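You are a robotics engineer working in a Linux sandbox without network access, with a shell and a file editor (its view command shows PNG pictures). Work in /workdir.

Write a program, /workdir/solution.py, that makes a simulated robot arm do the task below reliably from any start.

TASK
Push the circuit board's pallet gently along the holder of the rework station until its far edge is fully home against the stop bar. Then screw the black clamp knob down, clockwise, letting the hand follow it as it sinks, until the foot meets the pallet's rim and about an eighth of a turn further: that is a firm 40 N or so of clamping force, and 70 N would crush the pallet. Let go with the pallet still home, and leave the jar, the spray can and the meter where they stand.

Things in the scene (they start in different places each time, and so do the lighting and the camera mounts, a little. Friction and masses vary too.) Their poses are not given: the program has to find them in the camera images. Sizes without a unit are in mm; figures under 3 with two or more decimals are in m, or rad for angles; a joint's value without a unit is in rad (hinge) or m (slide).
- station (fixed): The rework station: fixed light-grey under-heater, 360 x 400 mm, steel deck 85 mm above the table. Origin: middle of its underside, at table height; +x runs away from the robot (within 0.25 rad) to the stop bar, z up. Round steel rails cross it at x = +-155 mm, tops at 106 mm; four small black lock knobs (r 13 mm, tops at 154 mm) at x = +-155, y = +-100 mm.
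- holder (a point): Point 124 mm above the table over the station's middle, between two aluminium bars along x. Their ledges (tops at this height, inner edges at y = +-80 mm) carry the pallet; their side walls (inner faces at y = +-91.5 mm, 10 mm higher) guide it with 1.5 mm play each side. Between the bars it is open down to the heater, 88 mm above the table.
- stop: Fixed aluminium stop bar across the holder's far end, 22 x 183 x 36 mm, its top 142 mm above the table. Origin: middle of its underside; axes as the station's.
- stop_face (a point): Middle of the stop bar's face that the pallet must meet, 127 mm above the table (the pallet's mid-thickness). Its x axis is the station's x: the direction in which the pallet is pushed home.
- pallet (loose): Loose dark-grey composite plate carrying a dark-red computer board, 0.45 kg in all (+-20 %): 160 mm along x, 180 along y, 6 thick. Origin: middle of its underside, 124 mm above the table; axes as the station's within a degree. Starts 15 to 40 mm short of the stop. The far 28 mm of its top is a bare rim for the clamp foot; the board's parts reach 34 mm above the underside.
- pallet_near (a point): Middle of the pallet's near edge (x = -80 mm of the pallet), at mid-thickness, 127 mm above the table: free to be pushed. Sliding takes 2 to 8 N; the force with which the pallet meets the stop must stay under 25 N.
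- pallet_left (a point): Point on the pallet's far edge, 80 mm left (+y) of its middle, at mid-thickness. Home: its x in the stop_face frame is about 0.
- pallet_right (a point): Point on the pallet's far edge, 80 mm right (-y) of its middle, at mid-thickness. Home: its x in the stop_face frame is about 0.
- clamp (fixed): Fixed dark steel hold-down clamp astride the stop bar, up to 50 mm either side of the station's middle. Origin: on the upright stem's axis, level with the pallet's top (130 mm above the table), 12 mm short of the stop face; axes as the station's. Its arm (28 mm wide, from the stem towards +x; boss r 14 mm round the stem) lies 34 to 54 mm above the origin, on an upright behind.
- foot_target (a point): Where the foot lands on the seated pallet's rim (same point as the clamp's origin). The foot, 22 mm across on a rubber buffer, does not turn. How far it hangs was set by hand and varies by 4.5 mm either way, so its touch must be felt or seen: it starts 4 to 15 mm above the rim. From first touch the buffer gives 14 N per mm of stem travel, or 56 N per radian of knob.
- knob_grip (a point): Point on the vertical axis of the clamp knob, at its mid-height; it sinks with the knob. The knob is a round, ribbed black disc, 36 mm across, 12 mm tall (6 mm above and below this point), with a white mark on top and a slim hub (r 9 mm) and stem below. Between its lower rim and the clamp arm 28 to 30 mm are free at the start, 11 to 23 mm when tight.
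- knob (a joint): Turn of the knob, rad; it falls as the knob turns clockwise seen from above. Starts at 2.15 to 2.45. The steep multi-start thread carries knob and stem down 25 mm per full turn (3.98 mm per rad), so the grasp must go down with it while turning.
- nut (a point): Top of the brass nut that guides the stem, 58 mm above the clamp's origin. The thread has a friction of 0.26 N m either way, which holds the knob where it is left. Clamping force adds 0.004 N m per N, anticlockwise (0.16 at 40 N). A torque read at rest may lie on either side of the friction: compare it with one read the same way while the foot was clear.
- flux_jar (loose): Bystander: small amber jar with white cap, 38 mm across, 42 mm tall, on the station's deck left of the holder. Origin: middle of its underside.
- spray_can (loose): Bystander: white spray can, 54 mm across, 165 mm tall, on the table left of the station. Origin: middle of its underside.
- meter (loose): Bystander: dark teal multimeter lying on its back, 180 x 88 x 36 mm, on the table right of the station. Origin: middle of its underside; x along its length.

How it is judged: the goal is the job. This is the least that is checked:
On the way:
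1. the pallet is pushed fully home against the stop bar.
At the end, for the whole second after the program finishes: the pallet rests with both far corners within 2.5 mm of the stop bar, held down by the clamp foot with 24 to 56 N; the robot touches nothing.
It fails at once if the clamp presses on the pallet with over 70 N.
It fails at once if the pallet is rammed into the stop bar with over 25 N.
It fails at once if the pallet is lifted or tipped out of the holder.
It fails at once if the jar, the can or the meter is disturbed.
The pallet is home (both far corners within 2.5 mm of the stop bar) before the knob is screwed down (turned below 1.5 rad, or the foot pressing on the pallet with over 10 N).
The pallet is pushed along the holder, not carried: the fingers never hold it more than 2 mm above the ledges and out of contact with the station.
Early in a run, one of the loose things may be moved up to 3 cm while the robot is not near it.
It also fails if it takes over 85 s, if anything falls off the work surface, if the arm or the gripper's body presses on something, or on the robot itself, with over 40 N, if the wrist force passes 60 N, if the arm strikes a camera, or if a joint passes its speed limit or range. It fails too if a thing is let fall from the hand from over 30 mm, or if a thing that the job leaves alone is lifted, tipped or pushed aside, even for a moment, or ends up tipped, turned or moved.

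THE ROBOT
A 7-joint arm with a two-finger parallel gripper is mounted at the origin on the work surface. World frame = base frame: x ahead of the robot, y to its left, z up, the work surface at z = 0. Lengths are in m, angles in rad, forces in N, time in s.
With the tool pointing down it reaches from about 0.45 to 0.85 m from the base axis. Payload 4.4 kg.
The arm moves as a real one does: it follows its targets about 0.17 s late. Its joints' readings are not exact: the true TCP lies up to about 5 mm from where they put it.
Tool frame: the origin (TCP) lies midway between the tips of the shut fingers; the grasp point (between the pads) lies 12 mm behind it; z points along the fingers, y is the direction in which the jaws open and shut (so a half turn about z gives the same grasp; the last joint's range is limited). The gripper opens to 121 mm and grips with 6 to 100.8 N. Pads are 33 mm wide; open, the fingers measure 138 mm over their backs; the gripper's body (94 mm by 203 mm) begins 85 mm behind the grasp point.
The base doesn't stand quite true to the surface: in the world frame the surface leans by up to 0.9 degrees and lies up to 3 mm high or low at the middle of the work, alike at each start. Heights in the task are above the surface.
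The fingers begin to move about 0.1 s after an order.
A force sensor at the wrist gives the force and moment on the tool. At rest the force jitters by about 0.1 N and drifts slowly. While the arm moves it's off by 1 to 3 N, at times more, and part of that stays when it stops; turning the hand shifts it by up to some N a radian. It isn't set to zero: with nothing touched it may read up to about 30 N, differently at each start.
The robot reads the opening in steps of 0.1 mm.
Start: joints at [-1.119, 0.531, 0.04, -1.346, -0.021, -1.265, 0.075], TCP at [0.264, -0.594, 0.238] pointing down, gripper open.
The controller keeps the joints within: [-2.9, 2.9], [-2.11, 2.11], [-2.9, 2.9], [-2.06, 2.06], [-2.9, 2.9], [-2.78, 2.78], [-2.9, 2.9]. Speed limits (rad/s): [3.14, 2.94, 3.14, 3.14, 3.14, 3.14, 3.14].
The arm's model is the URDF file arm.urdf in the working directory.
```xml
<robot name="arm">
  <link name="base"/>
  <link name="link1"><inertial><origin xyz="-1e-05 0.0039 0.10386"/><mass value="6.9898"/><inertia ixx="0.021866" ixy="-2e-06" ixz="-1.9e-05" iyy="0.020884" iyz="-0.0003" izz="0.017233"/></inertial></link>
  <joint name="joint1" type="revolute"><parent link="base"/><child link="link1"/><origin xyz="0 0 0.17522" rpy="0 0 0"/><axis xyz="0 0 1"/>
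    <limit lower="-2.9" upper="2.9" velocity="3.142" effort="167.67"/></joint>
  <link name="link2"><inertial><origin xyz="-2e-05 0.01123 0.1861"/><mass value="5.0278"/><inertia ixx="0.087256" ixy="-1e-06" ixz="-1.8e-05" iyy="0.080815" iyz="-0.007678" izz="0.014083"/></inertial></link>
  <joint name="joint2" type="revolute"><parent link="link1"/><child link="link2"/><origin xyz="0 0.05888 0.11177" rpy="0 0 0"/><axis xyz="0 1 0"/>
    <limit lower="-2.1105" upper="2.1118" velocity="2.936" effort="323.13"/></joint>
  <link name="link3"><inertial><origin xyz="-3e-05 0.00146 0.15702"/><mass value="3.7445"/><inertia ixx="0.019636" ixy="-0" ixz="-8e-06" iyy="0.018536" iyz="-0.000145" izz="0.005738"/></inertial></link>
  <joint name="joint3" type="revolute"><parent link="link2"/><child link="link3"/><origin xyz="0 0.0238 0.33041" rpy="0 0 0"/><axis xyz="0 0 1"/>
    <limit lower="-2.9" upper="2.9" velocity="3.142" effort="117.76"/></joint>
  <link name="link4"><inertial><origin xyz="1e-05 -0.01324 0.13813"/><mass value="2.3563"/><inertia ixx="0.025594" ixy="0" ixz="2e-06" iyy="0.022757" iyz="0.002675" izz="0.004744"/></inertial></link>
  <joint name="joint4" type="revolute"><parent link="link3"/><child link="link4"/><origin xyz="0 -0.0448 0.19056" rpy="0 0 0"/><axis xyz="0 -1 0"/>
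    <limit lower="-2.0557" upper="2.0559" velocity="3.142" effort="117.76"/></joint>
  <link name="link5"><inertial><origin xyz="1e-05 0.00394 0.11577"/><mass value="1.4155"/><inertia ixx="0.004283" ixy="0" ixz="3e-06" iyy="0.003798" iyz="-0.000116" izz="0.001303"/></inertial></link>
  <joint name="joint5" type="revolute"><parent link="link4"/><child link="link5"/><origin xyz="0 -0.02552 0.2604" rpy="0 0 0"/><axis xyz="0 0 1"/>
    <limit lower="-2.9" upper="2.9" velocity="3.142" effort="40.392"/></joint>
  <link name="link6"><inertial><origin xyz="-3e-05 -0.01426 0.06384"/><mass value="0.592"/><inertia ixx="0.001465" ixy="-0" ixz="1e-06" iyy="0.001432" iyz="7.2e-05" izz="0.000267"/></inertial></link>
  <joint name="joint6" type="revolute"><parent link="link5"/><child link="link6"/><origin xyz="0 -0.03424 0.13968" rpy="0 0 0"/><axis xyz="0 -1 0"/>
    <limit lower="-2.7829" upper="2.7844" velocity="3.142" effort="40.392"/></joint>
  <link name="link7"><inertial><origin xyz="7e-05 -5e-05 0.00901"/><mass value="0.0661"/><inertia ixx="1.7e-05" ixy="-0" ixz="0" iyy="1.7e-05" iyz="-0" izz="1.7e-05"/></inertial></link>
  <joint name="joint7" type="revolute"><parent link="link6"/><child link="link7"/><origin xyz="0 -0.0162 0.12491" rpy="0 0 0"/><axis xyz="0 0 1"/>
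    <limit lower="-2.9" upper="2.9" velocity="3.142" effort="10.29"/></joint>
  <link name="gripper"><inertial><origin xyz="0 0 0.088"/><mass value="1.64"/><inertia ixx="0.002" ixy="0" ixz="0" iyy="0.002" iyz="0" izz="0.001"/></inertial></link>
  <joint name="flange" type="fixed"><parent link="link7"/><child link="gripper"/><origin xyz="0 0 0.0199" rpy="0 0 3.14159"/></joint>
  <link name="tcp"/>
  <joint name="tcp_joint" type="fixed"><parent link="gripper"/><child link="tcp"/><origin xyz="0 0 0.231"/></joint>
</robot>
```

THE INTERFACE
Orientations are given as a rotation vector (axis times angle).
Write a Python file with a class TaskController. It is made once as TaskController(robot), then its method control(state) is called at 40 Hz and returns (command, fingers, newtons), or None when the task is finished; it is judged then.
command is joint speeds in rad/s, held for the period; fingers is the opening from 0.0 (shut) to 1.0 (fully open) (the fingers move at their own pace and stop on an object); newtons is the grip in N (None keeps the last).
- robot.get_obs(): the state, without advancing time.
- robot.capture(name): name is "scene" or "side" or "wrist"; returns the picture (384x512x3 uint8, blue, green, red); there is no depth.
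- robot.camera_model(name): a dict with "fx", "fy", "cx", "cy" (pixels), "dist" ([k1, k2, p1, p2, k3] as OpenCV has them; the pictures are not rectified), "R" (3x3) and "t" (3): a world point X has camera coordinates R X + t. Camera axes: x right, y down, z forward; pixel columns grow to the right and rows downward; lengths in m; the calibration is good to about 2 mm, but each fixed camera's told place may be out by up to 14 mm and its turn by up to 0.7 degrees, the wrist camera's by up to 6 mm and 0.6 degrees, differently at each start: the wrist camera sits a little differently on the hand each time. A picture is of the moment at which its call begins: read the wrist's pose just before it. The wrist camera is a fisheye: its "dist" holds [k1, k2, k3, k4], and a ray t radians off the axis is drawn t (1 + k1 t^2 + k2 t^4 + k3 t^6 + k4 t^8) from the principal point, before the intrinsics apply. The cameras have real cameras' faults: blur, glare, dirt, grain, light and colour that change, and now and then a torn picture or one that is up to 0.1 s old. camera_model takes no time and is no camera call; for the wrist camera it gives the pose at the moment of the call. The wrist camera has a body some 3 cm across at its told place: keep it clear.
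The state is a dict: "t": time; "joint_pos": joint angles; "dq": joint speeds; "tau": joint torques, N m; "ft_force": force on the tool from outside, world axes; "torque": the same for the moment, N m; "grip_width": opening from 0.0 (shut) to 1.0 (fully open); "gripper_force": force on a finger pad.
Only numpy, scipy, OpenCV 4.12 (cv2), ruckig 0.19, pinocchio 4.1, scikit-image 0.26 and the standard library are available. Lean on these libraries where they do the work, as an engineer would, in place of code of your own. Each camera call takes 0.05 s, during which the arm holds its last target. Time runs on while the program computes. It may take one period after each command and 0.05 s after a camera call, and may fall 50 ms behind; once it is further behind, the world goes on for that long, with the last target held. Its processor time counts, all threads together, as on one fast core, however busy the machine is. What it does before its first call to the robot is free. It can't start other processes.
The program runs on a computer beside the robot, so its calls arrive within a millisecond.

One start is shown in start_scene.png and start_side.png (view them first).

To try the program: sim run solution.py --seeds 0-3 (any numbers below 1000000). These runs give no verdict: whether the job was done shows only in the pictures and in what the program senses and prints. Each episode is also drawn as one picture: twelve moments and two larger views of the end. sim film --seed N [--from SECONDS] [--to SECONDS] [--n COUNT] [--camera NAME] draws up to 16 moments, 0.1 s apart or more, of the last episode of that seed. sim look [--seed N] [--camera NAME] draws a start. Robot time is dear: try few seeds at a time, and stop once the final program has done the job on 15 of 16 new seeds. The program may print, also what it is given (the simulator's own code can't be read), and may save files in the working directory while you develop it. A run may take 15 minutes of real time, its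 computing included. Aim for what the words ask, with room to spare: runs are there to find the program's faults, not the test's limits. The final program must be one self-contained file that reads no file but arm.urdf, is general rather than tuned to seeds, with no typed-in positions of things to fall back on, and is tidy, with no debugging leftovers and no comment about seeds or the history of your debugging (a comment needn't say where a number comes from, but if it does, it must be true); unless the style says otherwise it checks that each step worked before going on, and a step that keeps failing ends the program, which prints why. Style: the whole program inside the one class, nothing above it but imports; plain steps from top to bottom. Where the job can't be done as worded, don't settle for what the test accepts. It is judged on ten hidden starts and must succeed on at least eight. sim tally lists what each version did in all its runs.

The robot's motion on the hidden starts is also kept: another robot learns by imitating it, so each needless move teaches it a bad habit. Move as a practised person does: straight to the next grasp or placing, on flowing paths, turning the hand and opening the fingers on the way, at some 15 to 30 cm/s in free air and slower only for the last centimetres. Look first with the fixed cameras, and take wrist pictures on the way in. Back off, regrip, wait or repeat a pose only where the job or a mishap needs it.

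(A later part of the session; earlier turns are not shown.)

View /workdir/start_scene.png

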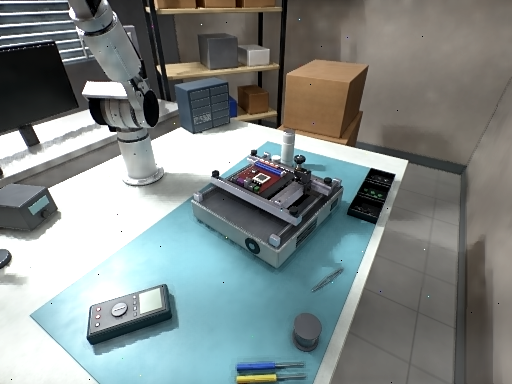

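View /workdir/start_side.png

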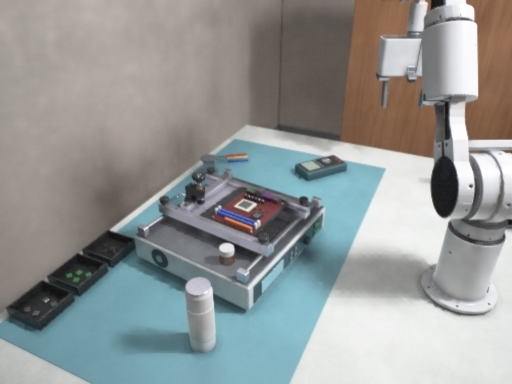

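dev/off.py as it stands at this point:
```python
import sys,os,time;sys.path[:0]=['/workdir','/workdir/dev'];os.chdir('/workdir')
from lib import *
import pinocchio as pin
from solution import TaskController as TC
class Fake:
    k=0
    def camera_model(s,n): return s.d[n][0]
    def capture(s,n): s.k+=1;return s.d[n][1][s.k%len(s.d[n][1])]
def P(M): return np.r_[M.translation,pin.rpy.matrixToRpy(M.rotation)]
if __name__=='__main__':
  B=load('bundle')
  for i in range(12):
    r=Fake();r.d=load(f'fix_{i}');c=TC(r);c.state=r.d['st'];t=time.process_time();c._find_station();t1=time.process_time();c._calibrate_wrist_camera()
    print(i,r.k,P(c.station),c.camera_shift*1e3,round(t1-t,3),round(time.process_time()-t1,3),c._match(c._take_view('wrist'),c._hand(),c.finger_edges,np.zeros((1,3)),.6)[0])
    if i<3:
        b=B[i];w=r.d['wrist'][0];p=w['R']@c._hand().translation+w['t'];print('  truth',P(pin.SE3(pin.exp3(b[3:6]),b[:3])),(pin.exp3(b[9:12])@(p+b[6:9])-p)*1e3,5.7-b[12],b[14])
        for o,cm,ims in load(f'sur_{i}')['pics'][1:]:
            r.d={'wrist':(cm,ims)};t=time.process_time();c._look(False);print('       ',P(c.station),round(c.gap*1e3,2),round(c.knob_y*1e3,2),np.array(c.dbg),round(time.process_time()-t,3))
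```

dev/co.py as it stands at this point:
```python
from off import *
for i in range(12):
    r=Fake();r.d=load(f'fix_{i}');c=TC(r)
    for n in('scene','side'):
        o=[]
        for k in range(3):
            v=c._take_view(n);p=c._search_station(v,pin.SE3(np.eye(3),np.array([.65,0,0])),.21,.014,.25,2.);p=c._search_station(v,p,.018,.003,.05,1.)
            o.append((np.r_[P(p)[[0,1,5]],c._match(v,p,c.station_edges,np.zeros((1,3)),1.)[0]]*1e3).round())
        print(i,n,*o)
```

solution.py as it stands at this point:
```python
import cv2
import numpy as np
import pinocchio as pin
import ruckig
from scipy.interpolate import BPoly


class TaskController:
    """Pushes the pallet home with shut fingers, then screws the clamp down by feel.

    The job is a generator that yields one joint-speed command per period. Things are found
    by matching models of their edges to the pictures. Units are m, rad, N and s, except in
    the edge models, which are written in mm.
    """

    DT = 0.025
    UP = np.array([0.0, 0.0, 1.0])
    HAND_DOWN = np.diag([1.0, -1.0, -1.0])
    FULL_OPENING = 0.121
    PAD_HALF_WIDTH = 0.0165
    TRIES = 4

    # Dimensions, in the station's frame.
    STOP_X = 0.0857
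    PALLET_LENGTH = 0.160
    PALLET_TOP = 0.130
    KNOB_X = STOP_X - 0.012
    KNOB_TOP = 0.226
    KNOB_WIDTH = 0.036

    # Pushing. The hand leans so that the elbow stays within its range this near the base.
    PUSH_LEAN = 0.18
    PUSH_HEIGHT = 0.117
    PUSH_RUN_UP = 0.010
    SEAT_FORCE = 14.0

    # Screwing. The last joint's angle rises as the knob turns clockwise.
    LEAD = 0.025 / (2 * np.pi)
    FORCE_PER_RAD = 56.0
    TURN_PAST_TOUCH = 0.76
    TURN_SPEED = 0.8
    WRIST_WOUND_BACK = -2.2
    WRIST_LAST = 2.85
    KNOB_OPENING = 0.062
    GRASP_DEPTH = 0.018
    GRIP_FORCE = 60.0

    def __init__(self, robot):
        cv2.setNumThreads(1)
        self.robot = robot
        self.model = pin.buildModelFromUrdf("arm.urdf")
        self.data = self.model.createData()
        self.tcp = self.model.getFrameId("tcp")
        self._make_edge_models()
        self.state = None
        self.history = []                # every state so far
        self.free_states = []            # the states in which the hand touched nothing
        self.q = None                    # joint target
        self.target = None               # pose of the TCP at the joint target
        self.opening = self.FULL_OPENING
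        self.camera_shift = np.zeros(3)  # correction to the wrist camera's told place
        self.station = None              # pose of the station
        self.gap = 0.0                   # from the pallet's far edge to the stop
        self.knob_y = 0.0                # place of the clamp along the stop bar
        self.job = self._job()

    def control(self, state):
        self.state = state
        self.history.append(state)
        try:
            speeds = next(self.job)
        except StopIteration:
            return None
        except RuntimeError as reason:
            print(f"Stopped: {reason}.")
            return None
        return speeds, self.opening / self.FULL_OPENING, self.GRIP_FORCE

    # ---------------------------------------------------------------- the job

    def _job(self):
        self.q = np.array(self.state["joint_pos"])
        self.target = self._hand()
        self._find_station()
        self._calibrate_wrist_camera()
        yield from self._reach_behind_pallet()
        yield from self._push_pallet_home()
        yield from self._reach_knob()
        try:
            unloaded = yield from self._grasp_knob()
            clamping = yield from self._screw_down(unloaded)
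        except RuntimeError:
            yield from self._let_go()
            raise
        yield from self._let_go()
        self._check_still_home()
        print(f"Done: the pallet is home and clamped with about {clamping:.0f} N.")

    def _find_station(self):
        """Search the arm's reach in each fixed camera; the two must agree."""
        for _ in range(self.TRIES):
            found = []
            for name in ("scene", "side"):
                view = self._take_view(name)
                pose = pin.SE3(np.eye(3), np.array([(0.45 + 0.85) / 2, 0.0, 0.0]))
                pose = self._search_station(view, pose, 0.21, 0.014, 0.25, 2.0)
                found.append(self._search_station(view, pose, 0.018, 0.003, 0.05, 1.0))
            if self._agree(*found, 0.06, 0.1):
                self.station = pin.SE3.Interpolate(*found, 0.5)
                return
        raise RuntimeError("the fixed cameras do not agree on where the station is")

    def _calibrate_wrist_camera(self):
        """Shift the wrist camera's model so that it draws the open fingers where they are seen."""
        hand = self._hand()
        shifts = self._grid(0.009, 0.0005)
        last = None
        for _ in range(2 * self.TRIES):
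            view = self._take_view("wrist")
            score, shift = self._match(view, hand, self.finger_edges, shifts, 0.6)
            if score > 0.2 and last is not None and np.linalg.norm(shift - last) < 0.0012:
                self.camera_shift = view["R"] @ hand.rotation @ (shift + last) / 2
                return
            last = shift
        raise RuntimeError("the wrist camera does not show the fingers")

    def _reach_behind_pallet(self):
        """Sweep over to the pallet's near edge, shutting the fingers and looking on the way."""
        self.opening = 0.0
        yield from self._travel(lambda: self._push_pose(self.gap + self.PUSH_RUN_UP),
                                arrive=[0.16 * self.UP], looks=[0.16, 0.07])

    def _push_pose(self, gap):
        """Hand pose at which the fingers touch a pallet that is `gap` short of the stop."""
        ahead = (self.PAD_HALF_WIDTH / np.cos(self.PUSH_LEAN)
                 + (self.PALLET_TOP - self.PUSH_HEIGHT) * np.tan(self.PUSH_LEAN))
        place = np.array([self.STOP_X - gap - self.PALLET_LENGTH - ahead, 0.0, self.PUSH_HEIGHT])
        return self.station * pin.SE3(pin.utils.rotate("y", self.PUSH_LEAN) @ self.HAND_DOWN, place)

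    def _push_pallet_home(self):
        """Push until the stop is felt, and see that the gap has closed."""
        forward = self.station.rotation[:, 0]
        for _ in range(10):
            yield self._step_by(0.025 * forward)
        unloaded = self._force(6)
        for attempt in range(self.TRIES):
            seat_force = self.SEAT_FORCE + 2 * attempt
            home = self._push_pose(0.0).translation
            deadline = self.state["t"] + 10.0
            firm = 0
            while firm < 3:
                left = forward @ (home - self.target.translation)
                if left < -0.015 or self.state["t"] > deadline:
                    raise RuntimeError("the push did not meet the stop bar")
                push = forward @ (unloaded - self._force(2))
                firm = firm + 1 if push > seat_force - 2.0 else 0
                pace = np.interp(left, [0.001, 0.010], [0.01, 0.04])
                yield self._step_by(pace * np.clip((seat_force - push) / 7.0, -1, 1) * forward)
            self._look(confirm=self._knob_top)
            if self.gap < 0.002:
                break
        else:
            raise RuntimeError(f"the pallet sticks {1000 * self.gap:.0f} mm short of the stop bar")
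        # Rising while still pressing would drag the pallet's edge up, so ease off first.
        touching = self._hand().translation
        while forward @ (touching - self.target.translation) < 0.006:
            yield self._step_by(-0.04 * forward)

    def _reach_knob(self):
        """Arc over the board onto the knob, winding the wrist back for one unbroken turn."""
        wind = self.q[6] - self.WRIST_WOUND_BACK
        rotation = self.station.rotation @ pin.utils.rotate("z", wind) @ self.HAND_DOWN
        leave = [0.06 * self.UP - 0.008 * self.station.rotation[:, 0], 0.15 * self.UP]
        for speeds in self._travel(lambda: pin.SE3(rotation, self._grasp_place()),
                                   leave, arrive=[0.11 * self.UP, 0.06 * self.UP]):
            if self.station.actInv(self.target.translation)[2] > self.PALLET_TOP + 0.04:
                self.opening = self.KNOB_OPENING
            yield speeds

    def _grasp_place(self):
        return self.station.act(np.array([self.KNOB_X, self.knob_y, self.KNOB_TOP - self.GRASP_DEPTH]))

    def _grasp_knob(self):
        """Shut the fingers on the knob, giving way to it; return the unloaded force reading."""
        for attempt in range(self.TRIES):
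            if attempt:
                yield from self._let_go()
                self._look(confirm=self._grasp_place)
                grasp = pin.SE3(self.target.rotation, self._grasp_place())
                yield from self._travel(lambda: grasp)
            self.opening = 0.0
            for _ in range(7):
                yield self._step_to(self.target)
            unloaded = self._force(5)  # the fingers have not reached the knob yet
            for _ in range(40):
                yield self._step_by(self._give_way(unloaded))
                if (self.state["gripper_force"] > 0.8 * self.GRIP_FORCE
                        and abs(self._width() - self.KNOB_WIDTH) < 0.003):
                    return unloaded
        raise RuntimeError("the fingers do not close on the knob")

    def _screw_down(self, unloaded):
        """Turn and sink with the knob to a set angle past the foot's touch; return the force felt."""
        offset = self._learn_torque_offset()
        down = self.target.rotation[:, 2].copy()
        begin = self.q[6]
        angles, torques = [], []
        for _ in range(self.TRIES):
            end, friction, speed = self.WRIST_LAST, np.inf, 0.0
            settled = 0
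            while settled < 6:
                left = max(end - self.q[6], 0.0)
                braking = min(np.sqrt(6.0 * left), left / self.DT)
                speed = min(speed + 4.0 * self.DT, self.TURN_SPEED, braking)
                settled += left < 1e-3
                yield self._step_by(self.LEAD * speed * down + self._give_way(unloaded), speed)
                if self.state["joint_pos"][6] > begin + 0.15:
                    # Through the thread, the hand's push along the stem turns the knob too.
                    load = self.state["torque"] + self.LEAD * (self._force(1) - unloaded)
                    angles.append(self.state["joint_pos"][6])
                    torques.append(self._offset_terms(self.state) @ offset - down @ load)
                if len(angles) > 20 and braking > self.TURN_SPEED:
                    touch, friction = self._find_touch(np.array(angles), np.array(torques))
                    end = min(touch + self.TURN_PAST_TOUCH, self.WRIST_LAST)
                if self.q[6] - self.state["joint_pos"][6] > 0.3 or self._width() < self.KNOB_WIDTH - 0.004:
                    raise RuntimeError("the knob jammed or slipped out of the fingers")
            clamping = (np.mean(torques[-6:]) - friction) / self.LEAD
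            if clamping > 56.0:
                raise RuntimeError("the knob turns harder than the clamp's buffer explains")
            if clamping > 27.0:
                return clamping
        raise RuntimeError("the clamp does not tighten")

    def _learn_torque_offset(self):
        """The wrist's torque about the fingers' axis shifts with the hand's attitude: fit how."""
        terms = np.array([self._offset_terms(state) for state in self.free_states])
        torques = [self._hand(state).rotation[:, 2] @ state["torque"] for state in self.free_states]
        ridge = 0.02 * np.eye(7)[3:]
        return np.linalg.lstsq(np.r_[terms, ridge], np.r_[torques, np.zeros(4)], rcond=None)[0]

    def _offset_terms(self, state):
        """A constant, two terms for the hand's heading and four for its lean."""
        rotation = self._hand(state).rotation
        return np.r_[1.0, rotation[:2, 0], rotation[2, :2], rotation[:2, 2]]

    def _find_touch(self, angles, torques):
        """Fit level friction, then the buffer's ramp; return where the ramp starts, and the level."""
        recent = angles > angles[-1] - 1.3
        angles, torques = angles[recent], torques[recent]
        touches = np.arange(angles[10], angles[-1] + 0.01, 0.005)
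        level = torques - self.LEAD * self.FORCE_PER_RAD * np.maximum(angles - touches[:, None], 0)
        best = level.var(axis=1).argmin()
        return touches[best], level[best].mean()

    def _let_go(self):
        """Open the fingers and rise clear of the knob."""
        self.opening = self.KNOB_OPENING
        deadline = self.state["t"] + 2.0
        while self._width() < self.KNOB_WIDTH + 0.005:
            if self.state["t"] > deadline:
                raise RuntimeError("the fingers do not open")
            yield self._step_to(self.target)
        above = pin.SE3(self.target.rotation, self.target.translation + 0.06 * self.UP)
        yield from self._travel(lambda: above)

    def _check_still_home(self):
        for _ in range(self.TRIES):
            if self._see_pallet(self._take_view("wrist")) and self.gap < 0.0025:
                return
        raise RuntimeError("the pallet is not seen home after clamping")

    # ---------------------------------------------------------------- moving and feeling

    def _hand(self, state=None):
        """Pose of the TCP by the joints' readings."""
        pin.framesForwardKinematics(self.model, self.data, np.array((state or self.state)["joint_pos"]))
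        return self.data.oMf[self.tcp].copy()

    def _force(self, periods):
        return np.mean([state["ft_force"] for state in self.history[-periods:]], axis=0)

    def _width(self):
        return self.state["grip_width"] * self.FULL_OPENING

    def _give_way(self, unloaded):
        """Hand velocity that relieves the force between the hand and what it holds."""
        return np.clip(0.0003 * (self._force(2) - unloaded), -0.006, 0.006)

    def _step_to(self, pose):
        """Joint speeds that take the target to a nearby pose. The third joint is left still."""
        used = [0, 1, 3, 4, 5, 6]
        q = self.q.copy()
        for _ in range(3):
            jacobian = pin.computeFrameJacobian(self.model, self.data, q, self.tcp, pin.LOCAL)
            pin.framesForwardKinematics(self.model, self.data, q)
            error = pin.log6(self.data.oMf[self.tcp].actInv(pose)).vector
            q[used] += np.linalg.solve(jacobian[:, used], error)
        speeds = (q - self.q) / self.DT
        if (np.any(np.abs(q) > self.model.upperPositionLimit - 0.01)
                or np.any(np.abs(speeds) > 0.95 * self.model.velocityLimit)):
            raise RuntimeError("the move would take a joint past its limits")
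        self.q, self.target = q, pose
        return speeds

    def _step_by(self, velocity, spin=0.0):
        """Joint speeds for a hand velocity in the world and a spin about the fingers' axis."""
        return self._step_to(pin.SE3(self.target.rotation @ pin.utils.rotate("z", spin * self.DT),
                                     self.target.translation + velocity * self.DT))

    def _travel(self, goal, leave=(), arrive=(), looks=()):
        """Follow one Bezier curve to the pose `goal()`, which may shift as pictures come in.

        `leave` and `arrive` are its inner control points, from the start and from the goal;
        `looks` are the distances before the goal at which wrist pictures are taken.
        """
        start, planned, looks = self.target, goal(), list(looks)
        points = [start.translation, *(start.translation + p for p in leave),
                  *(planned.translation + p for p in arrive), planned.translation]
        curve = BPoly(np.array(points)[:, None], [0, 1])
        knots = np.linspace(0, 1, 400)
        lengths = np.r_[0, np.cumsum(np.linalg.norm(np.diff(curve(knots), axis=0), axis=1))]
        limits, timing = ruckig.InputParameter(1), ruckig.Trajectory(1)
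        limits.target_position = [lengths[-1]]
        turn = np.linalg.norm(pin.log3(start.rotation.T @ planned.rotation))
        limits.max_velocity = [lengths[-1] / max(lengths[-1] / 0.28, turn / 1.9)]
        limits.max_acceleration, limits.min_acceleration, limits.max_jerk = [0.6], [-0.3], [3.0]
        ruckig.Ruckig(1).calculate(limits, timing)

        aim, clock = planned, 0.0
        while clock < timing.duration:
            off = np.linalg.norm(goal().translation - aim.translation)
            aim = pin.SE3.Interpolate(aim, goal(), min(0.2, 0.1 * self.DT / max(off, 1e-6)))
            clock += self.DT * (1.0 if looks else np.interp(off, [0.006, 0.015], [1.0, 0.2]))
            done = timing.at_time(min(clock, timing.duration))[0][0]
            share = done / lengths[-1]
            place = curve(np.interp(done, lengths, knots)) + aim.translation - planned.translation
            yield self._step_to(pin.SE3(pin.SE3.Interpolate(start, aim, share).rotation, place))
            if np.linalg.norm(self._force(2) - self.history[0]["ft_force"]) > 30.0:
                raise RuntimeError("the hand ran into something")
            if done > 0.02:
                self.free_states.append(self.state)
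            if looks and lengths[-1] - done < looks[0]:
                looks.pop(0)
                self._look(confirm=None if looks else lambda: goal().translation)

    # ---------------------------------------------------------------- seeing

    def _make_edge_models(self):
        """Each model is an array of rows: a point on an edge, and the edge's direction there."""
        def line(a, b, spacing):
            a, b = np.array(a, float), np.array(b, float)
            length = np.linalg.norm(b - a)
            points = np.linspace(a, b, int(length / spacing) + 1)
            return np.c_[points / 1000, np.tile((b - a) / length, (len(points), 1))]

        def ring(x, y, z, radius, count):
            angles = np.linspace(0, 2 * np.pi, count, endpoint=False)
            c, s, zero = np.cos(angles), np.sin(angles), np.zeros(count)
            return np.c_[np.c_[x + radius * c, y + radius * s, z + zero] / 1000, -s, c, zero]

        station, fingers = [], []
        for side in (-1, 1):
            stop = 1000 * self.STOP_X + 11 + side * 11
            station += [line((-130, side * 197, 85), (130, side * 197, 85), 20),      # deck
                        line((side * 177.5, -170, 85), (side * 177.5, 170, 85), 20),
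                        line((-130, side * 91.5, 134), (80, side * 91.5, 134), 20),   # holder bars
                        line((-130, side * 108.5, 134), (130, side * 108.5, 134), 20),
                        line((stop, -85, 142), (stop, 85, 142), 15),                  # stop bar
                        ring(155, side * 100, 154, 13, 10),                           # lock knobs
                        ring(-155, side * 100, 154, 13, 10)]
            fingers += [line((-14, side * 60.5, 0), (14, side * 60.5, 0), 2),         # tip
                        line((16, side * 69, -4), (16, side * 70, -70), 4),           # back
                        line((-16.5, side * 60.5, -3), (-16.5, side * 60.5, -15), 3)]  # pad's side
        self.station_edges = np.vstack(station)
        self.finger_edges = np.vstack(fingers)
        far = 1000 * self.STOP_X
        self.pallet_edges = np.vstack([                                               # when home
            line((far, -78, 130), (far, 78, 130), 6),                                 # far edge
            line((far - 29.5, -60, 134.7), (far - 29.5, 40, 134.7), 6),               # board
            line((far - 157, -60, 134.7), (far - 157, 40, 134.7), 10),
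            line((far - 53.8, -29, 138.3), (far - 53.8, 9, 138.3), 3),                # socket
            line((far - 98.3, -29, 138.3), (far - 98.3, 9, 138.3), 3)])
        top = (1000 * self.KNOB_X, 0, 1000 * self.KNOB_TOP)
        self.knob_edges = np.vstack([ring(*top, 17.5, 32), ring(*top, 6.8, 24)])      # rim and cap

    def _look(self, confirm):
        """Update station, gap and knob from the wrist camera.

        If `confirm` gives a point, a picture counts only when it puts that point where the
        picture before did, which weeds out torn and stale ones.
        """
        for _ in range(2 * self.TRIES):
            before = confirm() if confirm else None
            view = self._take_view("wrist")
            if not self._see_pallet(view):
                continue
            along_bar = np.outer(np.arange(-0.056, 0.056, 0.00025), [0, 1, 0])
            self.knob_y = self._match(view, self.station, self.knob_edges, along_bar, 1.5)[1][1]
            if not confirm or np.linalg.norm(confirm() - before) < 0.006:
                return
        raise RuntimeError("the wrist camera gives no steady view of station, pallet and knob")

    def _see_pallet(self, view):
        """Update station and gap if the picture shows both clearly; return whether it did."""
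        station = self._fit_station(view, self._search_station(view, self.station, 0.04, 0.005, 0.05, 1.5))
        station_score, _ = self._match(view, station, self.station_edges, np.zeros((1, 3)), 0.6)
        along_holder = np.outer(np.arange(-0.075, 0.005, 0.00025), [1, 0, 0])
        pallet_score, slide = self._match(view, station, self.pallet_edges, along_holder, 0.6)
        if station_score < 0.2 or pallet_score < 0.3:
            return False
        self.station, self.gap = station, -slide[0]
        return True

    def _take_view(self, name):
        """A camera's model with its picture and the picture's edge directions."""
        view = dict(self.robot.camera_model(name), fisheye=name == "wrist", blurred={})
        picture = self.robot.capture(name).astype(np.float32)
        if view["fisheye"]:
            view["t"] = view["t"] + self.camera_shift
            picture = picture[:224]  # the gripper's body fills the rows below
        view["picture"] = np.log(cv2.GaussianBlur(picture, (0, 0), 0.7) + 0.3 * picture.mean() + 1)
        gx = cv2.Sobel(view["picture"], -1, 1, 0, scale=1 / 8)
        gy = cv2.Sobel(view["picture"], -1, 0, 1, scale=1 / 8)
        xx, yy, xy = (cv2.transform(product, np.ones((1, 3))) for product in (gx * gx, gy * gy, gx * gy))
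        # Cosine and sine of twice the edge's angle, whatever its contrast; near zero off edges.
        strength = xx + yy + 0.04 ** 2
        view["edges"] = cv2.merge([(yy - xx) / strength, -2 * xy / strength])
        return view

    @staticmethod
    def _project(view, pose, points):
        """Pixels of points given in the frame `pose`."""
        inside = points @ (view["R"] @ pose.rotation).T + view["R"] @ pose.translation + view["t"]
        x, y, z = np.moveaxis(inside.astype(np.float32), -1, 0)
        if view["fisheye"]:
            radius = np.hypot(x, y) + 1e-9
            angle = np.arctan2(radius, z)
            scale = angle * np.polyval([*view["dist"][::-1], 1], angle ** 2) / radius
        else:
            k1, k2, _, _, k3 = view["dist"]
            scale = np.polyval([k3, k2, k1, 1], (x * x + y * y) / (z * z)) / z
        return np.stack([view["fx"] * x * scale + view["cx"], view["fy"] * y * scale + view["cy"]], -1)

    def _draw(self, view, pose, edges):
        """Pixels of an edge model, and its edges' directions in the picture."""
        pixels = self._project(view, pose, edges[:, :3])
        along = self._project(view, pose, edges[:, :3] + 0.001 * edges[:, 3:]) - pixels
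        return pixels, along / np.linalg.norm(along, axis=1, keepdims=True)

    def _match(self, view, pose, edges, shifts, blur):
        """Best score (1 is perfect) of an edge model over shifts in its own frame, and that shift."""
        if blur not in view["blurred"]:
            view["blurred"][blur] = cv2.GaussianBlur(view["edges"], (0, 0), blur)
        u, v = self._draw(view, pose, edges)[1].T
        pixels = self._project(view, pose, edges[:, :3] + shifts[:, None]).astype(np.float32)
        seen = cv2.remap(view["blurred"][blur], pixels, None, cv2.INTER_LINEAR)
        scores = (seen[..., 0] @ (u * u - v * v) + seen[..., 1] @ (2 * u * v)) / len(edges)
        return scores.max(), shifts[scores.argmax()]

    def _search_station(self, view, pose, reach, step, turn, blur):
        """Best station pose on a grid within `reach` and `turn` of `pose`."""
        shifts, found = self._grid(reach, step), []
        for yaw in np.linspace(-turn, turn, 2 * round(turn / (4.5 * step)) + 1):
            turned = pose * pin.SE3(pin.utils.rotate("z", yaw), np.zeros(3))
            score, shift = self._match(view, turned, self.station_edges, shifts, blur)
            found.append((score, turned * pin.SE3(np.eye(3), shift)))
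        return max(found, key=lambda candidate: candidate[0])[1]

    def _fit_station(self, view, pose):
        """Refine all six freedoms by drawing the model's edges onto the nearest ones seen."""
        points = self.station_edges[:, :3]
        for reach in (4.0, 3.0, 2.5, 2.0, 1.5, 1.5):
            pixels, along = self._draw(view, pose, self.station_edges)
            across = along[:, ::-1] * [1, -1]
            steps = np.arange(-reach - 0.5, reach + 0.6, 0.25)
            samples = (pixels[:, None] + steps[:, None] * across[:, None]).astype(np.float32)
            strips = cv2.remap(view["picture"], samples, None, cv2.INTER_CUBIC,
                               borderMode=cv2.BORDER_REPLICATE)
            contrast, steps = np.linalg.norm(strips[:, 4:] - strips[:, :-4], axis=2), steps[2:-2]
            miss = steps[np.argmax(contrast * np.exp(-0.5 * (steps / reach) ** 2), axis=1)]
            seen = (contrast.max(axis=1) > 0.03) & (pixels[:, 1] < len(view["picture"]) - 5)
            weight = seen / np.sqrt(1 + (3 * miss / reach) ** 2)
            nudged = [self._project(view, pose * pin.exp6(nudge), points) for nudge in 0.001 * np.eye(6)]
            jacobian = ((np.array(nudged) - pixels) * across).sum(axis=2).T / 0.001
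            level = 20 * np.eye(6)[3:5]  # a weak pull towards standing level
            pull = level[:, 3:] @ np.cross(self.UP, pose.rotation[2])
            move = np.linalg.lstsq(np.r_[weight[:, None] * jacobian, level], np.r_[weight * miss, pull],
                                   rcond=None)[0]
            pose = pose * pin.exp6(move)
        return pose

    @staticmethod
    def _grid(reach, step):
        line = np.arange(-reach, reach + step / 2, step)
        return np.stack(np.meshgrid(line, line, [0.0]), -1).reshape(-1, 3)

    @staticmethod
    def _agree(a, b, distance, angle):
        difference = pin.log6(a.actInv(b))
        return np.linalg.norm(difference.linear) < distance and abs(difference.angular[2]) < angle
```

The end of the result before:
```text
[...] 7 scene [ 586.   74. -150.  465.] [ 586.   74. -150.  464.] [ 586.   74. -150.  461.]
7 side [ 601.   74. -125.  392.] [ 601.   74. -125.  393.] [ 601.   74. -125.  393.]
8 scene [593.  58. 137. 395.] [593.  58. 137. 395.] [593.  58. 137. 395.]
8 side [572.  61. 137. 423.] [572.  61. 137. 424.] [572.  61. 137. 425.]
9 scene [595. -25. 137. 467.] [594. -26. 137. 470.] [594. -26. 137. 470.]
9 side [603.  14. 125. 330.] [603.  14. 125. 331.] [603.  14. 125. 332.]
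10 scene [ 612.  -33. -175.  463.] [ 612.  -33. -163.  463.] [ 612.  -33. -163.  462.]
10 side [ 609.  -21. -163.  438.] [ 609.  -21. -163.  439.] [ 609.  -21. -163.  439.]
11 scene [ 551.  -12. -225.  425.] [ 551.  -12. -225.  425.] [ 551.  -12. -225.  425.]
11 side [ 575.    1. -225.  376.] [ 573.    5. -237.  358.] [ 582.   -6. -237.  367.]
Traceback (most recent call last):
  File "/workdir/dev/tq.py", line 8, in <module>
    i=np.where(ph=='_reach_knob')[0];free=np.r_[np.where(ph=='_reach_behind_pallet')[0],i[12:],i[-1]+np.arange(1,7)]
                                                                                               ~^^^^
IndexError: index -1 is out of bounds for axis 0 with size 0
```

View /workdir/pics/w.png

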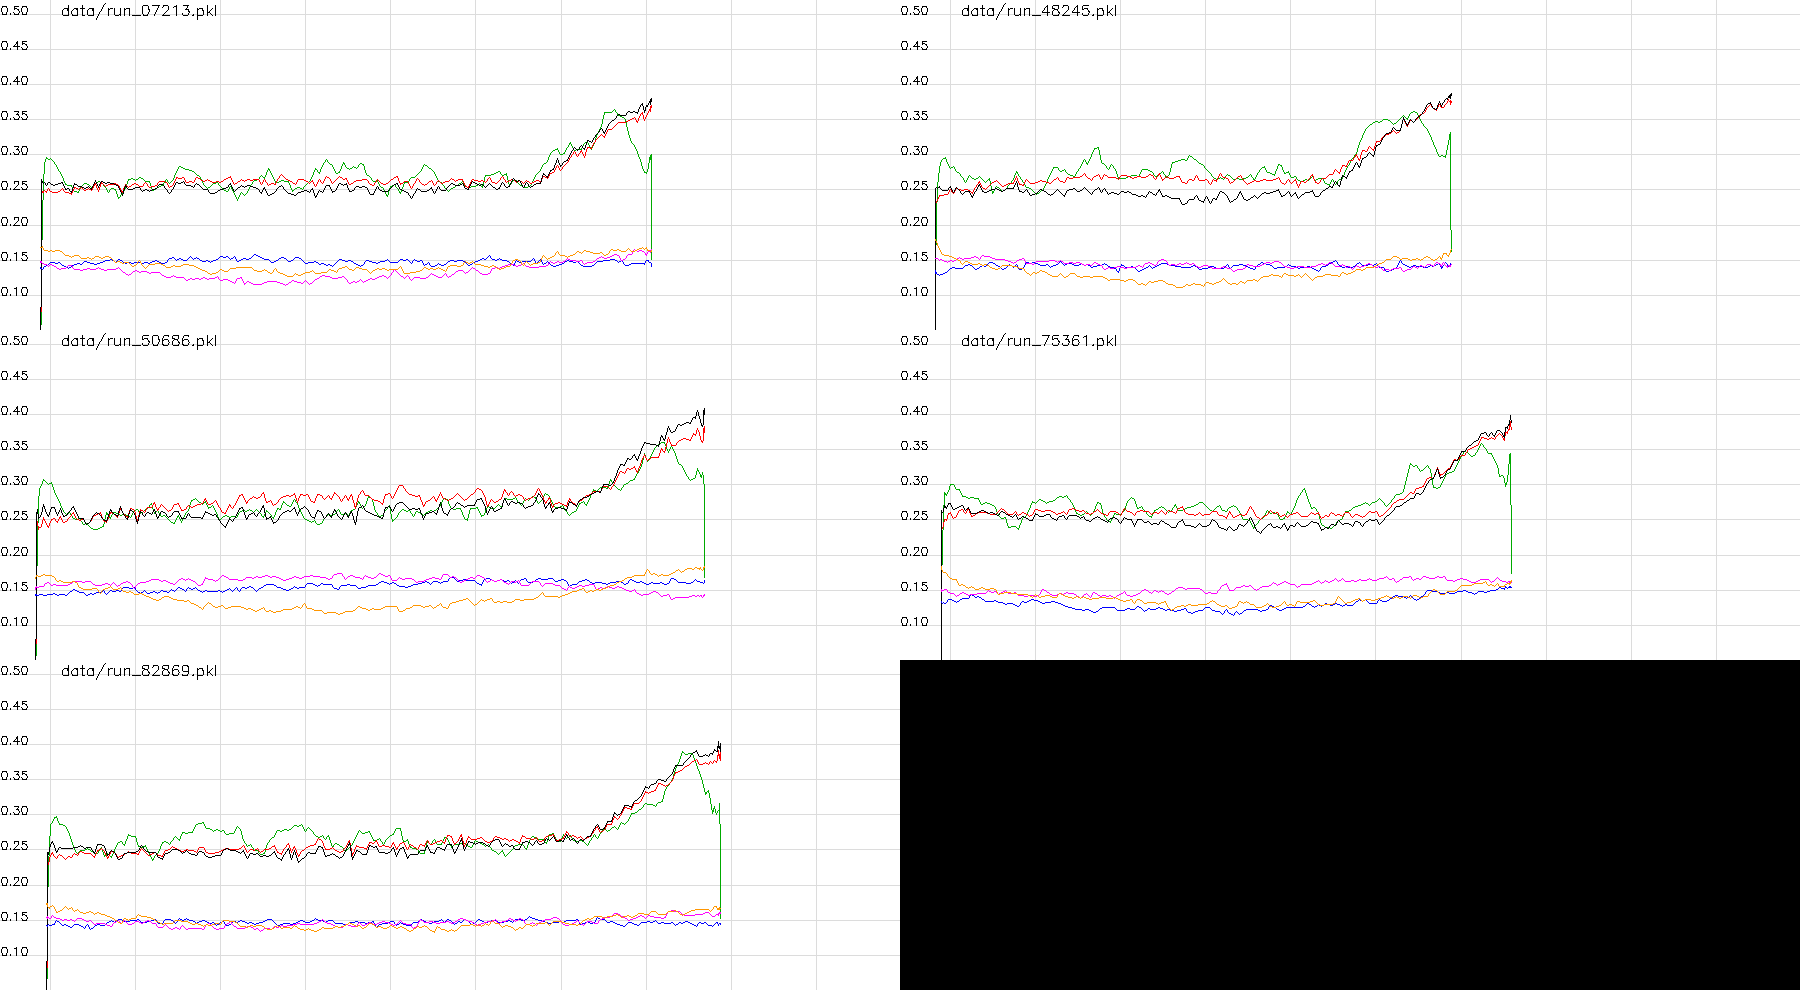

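```bash
cd /workdir; python - <<'E'
s=open('solution.py').read()
def R(a,b):
    global s
    assert a in s,a; s=s.replace(a,b)
def B(a,b,new):
    global s
    i=s.index(a);j=s.index(b,i);s=s[:i]+new+s[j:]
R("self._knob_top","self._grasp_place")
B("    def _find_station","    def _calibrate",'''    def _find_station(self):
        """Each fixed camera proposes a pose within the arm's reach; take the one both see best."""
        mid_reach = pin.SE3(np.eye(3), np.array([np.mean(self.REACH), 0.0, 0.0]))
        for _ in range(self.TRIES):
            views = [self._take_view("scene"), self._take_view("side")]
            best = 0.0
            for view, other in (views, views[::-1]):
                _, pose = self._search_station(view, mid_reach, np.ptp(self.REACH) / 2, 0.014, 0.25, 2.0)
                score, pose = self._search_station(view, pose, 0.016, 0.004, 0.05, 1.0)
                other_score, other_pose = self._search_station(other, pose, 0.042, 0.006, 0.03, 1.0)
                if score + other_score > best:
                    best, self.station = score + other_score, pin.SE3.Interpolate(pose, other_pose, 0.5)
            if best > 0.3:
                return
        raise RuntimeError("the fixed cameras do not show the station")

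''')
R("    TRIES = 4\n","    REACH = (0.45, 0.85)\n    TRIES = 4\n")
R('"""Best station pose on a grid','"""Best score and station pose on a grid')
R("candidate[0])[1]","candidate[0])")
R("        station = self._fit_station(view, self._search_station(view, self.station, 0.04, 0.005, 0.05, 1.5))\n","        _, station = self._search_station(view, self.station, 0.04, 0.005, 0.05, 1.5)\n        station = self._fit_station(view, station)\n")
s=s[:s.index("\n    @staticmethod\n    def _agree")]
R('''-2 * xy / strength])
''','''-2 * xy / strength])
        if not view["fisheye"]:  # discount broad bands of parallel edges, such as the table's rim
            view["edges"] -= cv2.blur(view["edges"], (21, 21))
''')
open('solution.py','w').write(s)
import re
print({a for a in re.findall(r'self\.(\w+)',s) if not re.search(rf'(def {a}\(|    {a} =|self\.{a} =)',s)})
E
cat > dev/co.py <<'E'
from off import *
for i in range(12):
    r=Fake();r.d=load(f'fix_{i}');c=TC(r);o=[]
    for k in range(3): c._find_station();o.append((P(c.station)[[0,1,5]]*1e3).round())
    m=[]
    for n in('scene','side'):
        v=c._take_view(n);t=f=0
        for yaw in np.linspace(-.25,.25,9):
            p=pin.SE3(Rz(yaw),np.array([.65,0,0]));g=c._grid(.2,.014);near=np.linalg.norm(g@Rz(yaw).T+p.translation-c.station.translation,axis=1)<.045
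            t=max(t,c._match(v,p,c.station_edges,g[near],2.)[0]);f=max(f,c._match(v,p,c.station_edges,g[~near],2.)[0])
        m.append(np.round([t,f,c._search_station(v,c.station,.042,.006,.03,1.)[0]],2))
    print(i,r.k,*o,*m)
E
python dev/co.py
```

```text
set()
0 8 [ 574.  -18. -235.] [ 574.  -18. -218.] [ 574.  -18. -218.] [0.11 0.08 0.18] [0.11 0.12 0.17]
1 8 [ 552.  -15. -189.] [ 552.  -15. -189.] [ 552.  -15. -189.] [0.11 0.09 0.2 ] [0.08 0.13 0.13]
2 8 [584.  70. 221.] [584.  70. 221.] [584.  70. 221.] [0.15 0.11 0.25] [0.14 0.12 0.21]
3 8 [ 604.   12. -204.] [ 604.   12. -204.] [ 604.   12. -204.] [0.11 0.09 0.2 ] [0.08 0.12 0.13]
4 8 [563. -52.  46.] [563. -52.  46.] [563. -52.  46.] [0.12 0.14 0.19] [0.14 0.13 0.22]
5 8 [ 604.   47. -108.] [ 604.   47. -108.] [ 604.   47. -107.] [0.16 0.13 0.24] [0.09 0.1  0.15]
6 8 [582. -15. -65.] [582. -15. -65.] [582. -15. -65.] [0.11 0.1  0.21] [0.08 0.13 0.12]
7 8 [ 594.   73. -143.] [ 594.   73. -143.] [ 594.   73. -143.] [0.13 0.12 0.2 ] [0.1  0.1  0.15]
8 8 [581.  60. 142.] [581.  60. 142.] [581.  60. 142.] [0.14 0.14 0.19] [0.14 0.1  0.2 ]
9 8 [599.  -6. 139.] [599.  -6. 139.] [599.  -6. 139.] [0.15 0.11 0.23] [0.1  0.14 0.13]
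10 8 [ 612.  -28. -171.] [ 612.  -28. -171.] [ 612.  -28. -171.] [0.11 0.09 0.21] [0.11 0.13 0.19]
11 8 [719. 208.  13.] [719. 208.  13.] [719. 206.  -2.] [0.15 0.1  0.22] [0.08 0.1  0.14]
```

```bash
cd /workdir; python - <<'E'
s=open('solution.py').read()
def R(a,b):
    global s
    assert a in s,a; s=s.replace(a,b)
def B(a,b,new):
    global s
    i=s.index(a);j=s.index(b,i);s=s[:i]+new+s[j:]
B('        if not view["fisheye"]:  # discount',"        return view","")
B("    def _find_station","    def _calibrate",'''    def _find_station(self):
        """Match the station's edges around the red board in both fixed cameras."""
        for _ in range(self.TRIES):
            views = [self._take_view("scene"), self._take_view("side")]
            # The board's middle starts some 35 mm short of the station's.
            guess = pin.SE3(np.eye(3), np.r_[self._find_board(views) + [0.035, 0.0], 0.0])
            best = 0.0
            for view, other in (views, views[::-1]):  # one camera proposes, the other seconds
                _, pose = self._search_station(view, guess, 0.05, 0.01, 0.25, 1.5)
                score, pose = self._search_station(view, pose, 0.012, 0.004, 0.04, 1.0)
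                other_score, other_pose = self._search_station(other, pose, 0.042, 0.006, 0.03, 1.0)
                if score + other_score > best:
                    best, self.station = score + other_score, pin.SE3.Interpolate(pose, other_pose, 0.5)
            if best > 0.55:
                return
        raise RuntimeError("the fixed cameras do not show the station")

    def _find_board(self, views):
        """Middle (x, y) of the reddest board-sized patch at the pallet's height within reach."""
        places = self._grid(np.ptp(self.REACH) / 2 + 0.05, 0.005) + [np.mean(self.REACH), 0, self.PALLET_TOP]
        square = places.reshape(round(len(places) ** 0.5), -1, 3)
        redness = 0.0
        for view in views:
            pixels = self._project(view, pin.SE3.Identity(), square).astype(np.float32)
            blue, green, red = cv2.split(cv2.remap(view["picture"], pixels, None, cv2.INTER_LINEAR))
            redness = redness + np.clip(red - green - np.abs(green - blue) - 0.05, 0.0, 0.25)
        redness = cv2.GaussianBlur(redness, (0, 0), 9, borderType=cv2.BORDER_CONSTANT)
        return places[redness.argmax(), :2]

''')
open('solution.py','w').write(s)
E
cat > dev/co.py <<'E'
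from off import *
import glob
gb=cv2.GaussianBlur;keep={}
def spy(a,*p,**k):
    o=gb(a,*p,**k)
    if k: keep['r']=o
    return o
cv2.GaussianBlur=spy
D=[load(f'fix_{i}') for i in range(12)] if len(sys.argv)<2 else [{n:(c,[im]) for n,o,c,im in load('run_'+k)['pics']} for k in sys.argv[1:]]
for i,d in enumerate(D):
    r=Fake();r.d=d;c=TC(r);o=[]
    for k in range(3): t=time.process_time();c._find_station();t=time.process_time()-t;o.append((P(c.station)[[0,1,5]]*1e3).round())
    n=r.k;V=[c._take_view(n) for n in('scene','side')];b=c._find_board(V);m=keep['r'];j=np.unravel_index(m.argmax(),m.shape);far=np.hypot(*(np.indices(m.shape)-np.array(j)[:,None,None]))>30
    print(i,n,*o,((b+[.035,0]-c.station.translation[:2])*1e3).round(),np.round([m.max(),m[far].max(),t]+[c._search_station(v,c.station,.042,.006,.03,1.)[0] for v in V],2))
E
OPENBLAS_NUM_THREADS=1 python dev/co.py
```

```text
0 6 [ 575.  -16. -250.] [ 576.  -15. -250.] [ 575.  -16. -250.] [-15.   6.] [0.15 0.02 0.05 0.42 0.39]
1 6 [ 568.  -15. -213.] [ 567.  -16. -213.] [ 568.  -15. -213.] [7. 0.] [0.13 0.01 0.06 0.42 0.37]
2 6 [584.  70. 210.] [584.  70. 210.] [584.  70. 210.] [-24. -30.] [0.08 0.02 0.05 0.45 0.44]
3 6 [ 601.   13. -208.] [ 601.   13. -208.] [ 602.   15. -208.] [-7. -0.] [0.19 0.04 0.05 0.44 0.41]
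4 6 [563. -51.  42.] [563. -51.  42.] [563. -51.  42.] [-8. -9.] [0.17 0.02 0.05 0.39 0.45]
5 6 [ 604.   49. -105.] [ 602.   49. -103.] [ 604.   49. -105.] [-29.   1.] [0.13 0.02 0.05 0.46 0.38]
6 6 [582. -17. -77.] [582. -17. -77.] [582. -17. -77.] [-12. -13.] [0.17 0.02 0.05 0.45 0.36]
7 6 [ 586.   77. -132.] [ 593.   75. -140.] [ 586.   77. -147.] [-6. -2.] [0.14 0.02 0.05 0.46 0.39]
8 6 [581.  63. 140.] [582.  62. 130.] [582.  62. 130.] [-2. -7.] [0.1  0.01 0.05 0.39 0.42]
9 6 [600.  -6. 130.] [599.  -6. 140.] [600.  -6. 130.] [-25.  -9.] [0.14 0.02 0.05 0.46 0.33]
10 6 [ 611.  -28. -167.] [ 611.  -28. -167.] [ 611.  -28. -167.] [-26.   8.] [0.14 0.02 0.05 0.45 0.44]
11 6 [ 566.   -8. -230.] [ 563.   -7. -230.] [ 567.   -8. -230.] [3. 3.] [0.17 0.02 0.05 0.42 0.36]
```

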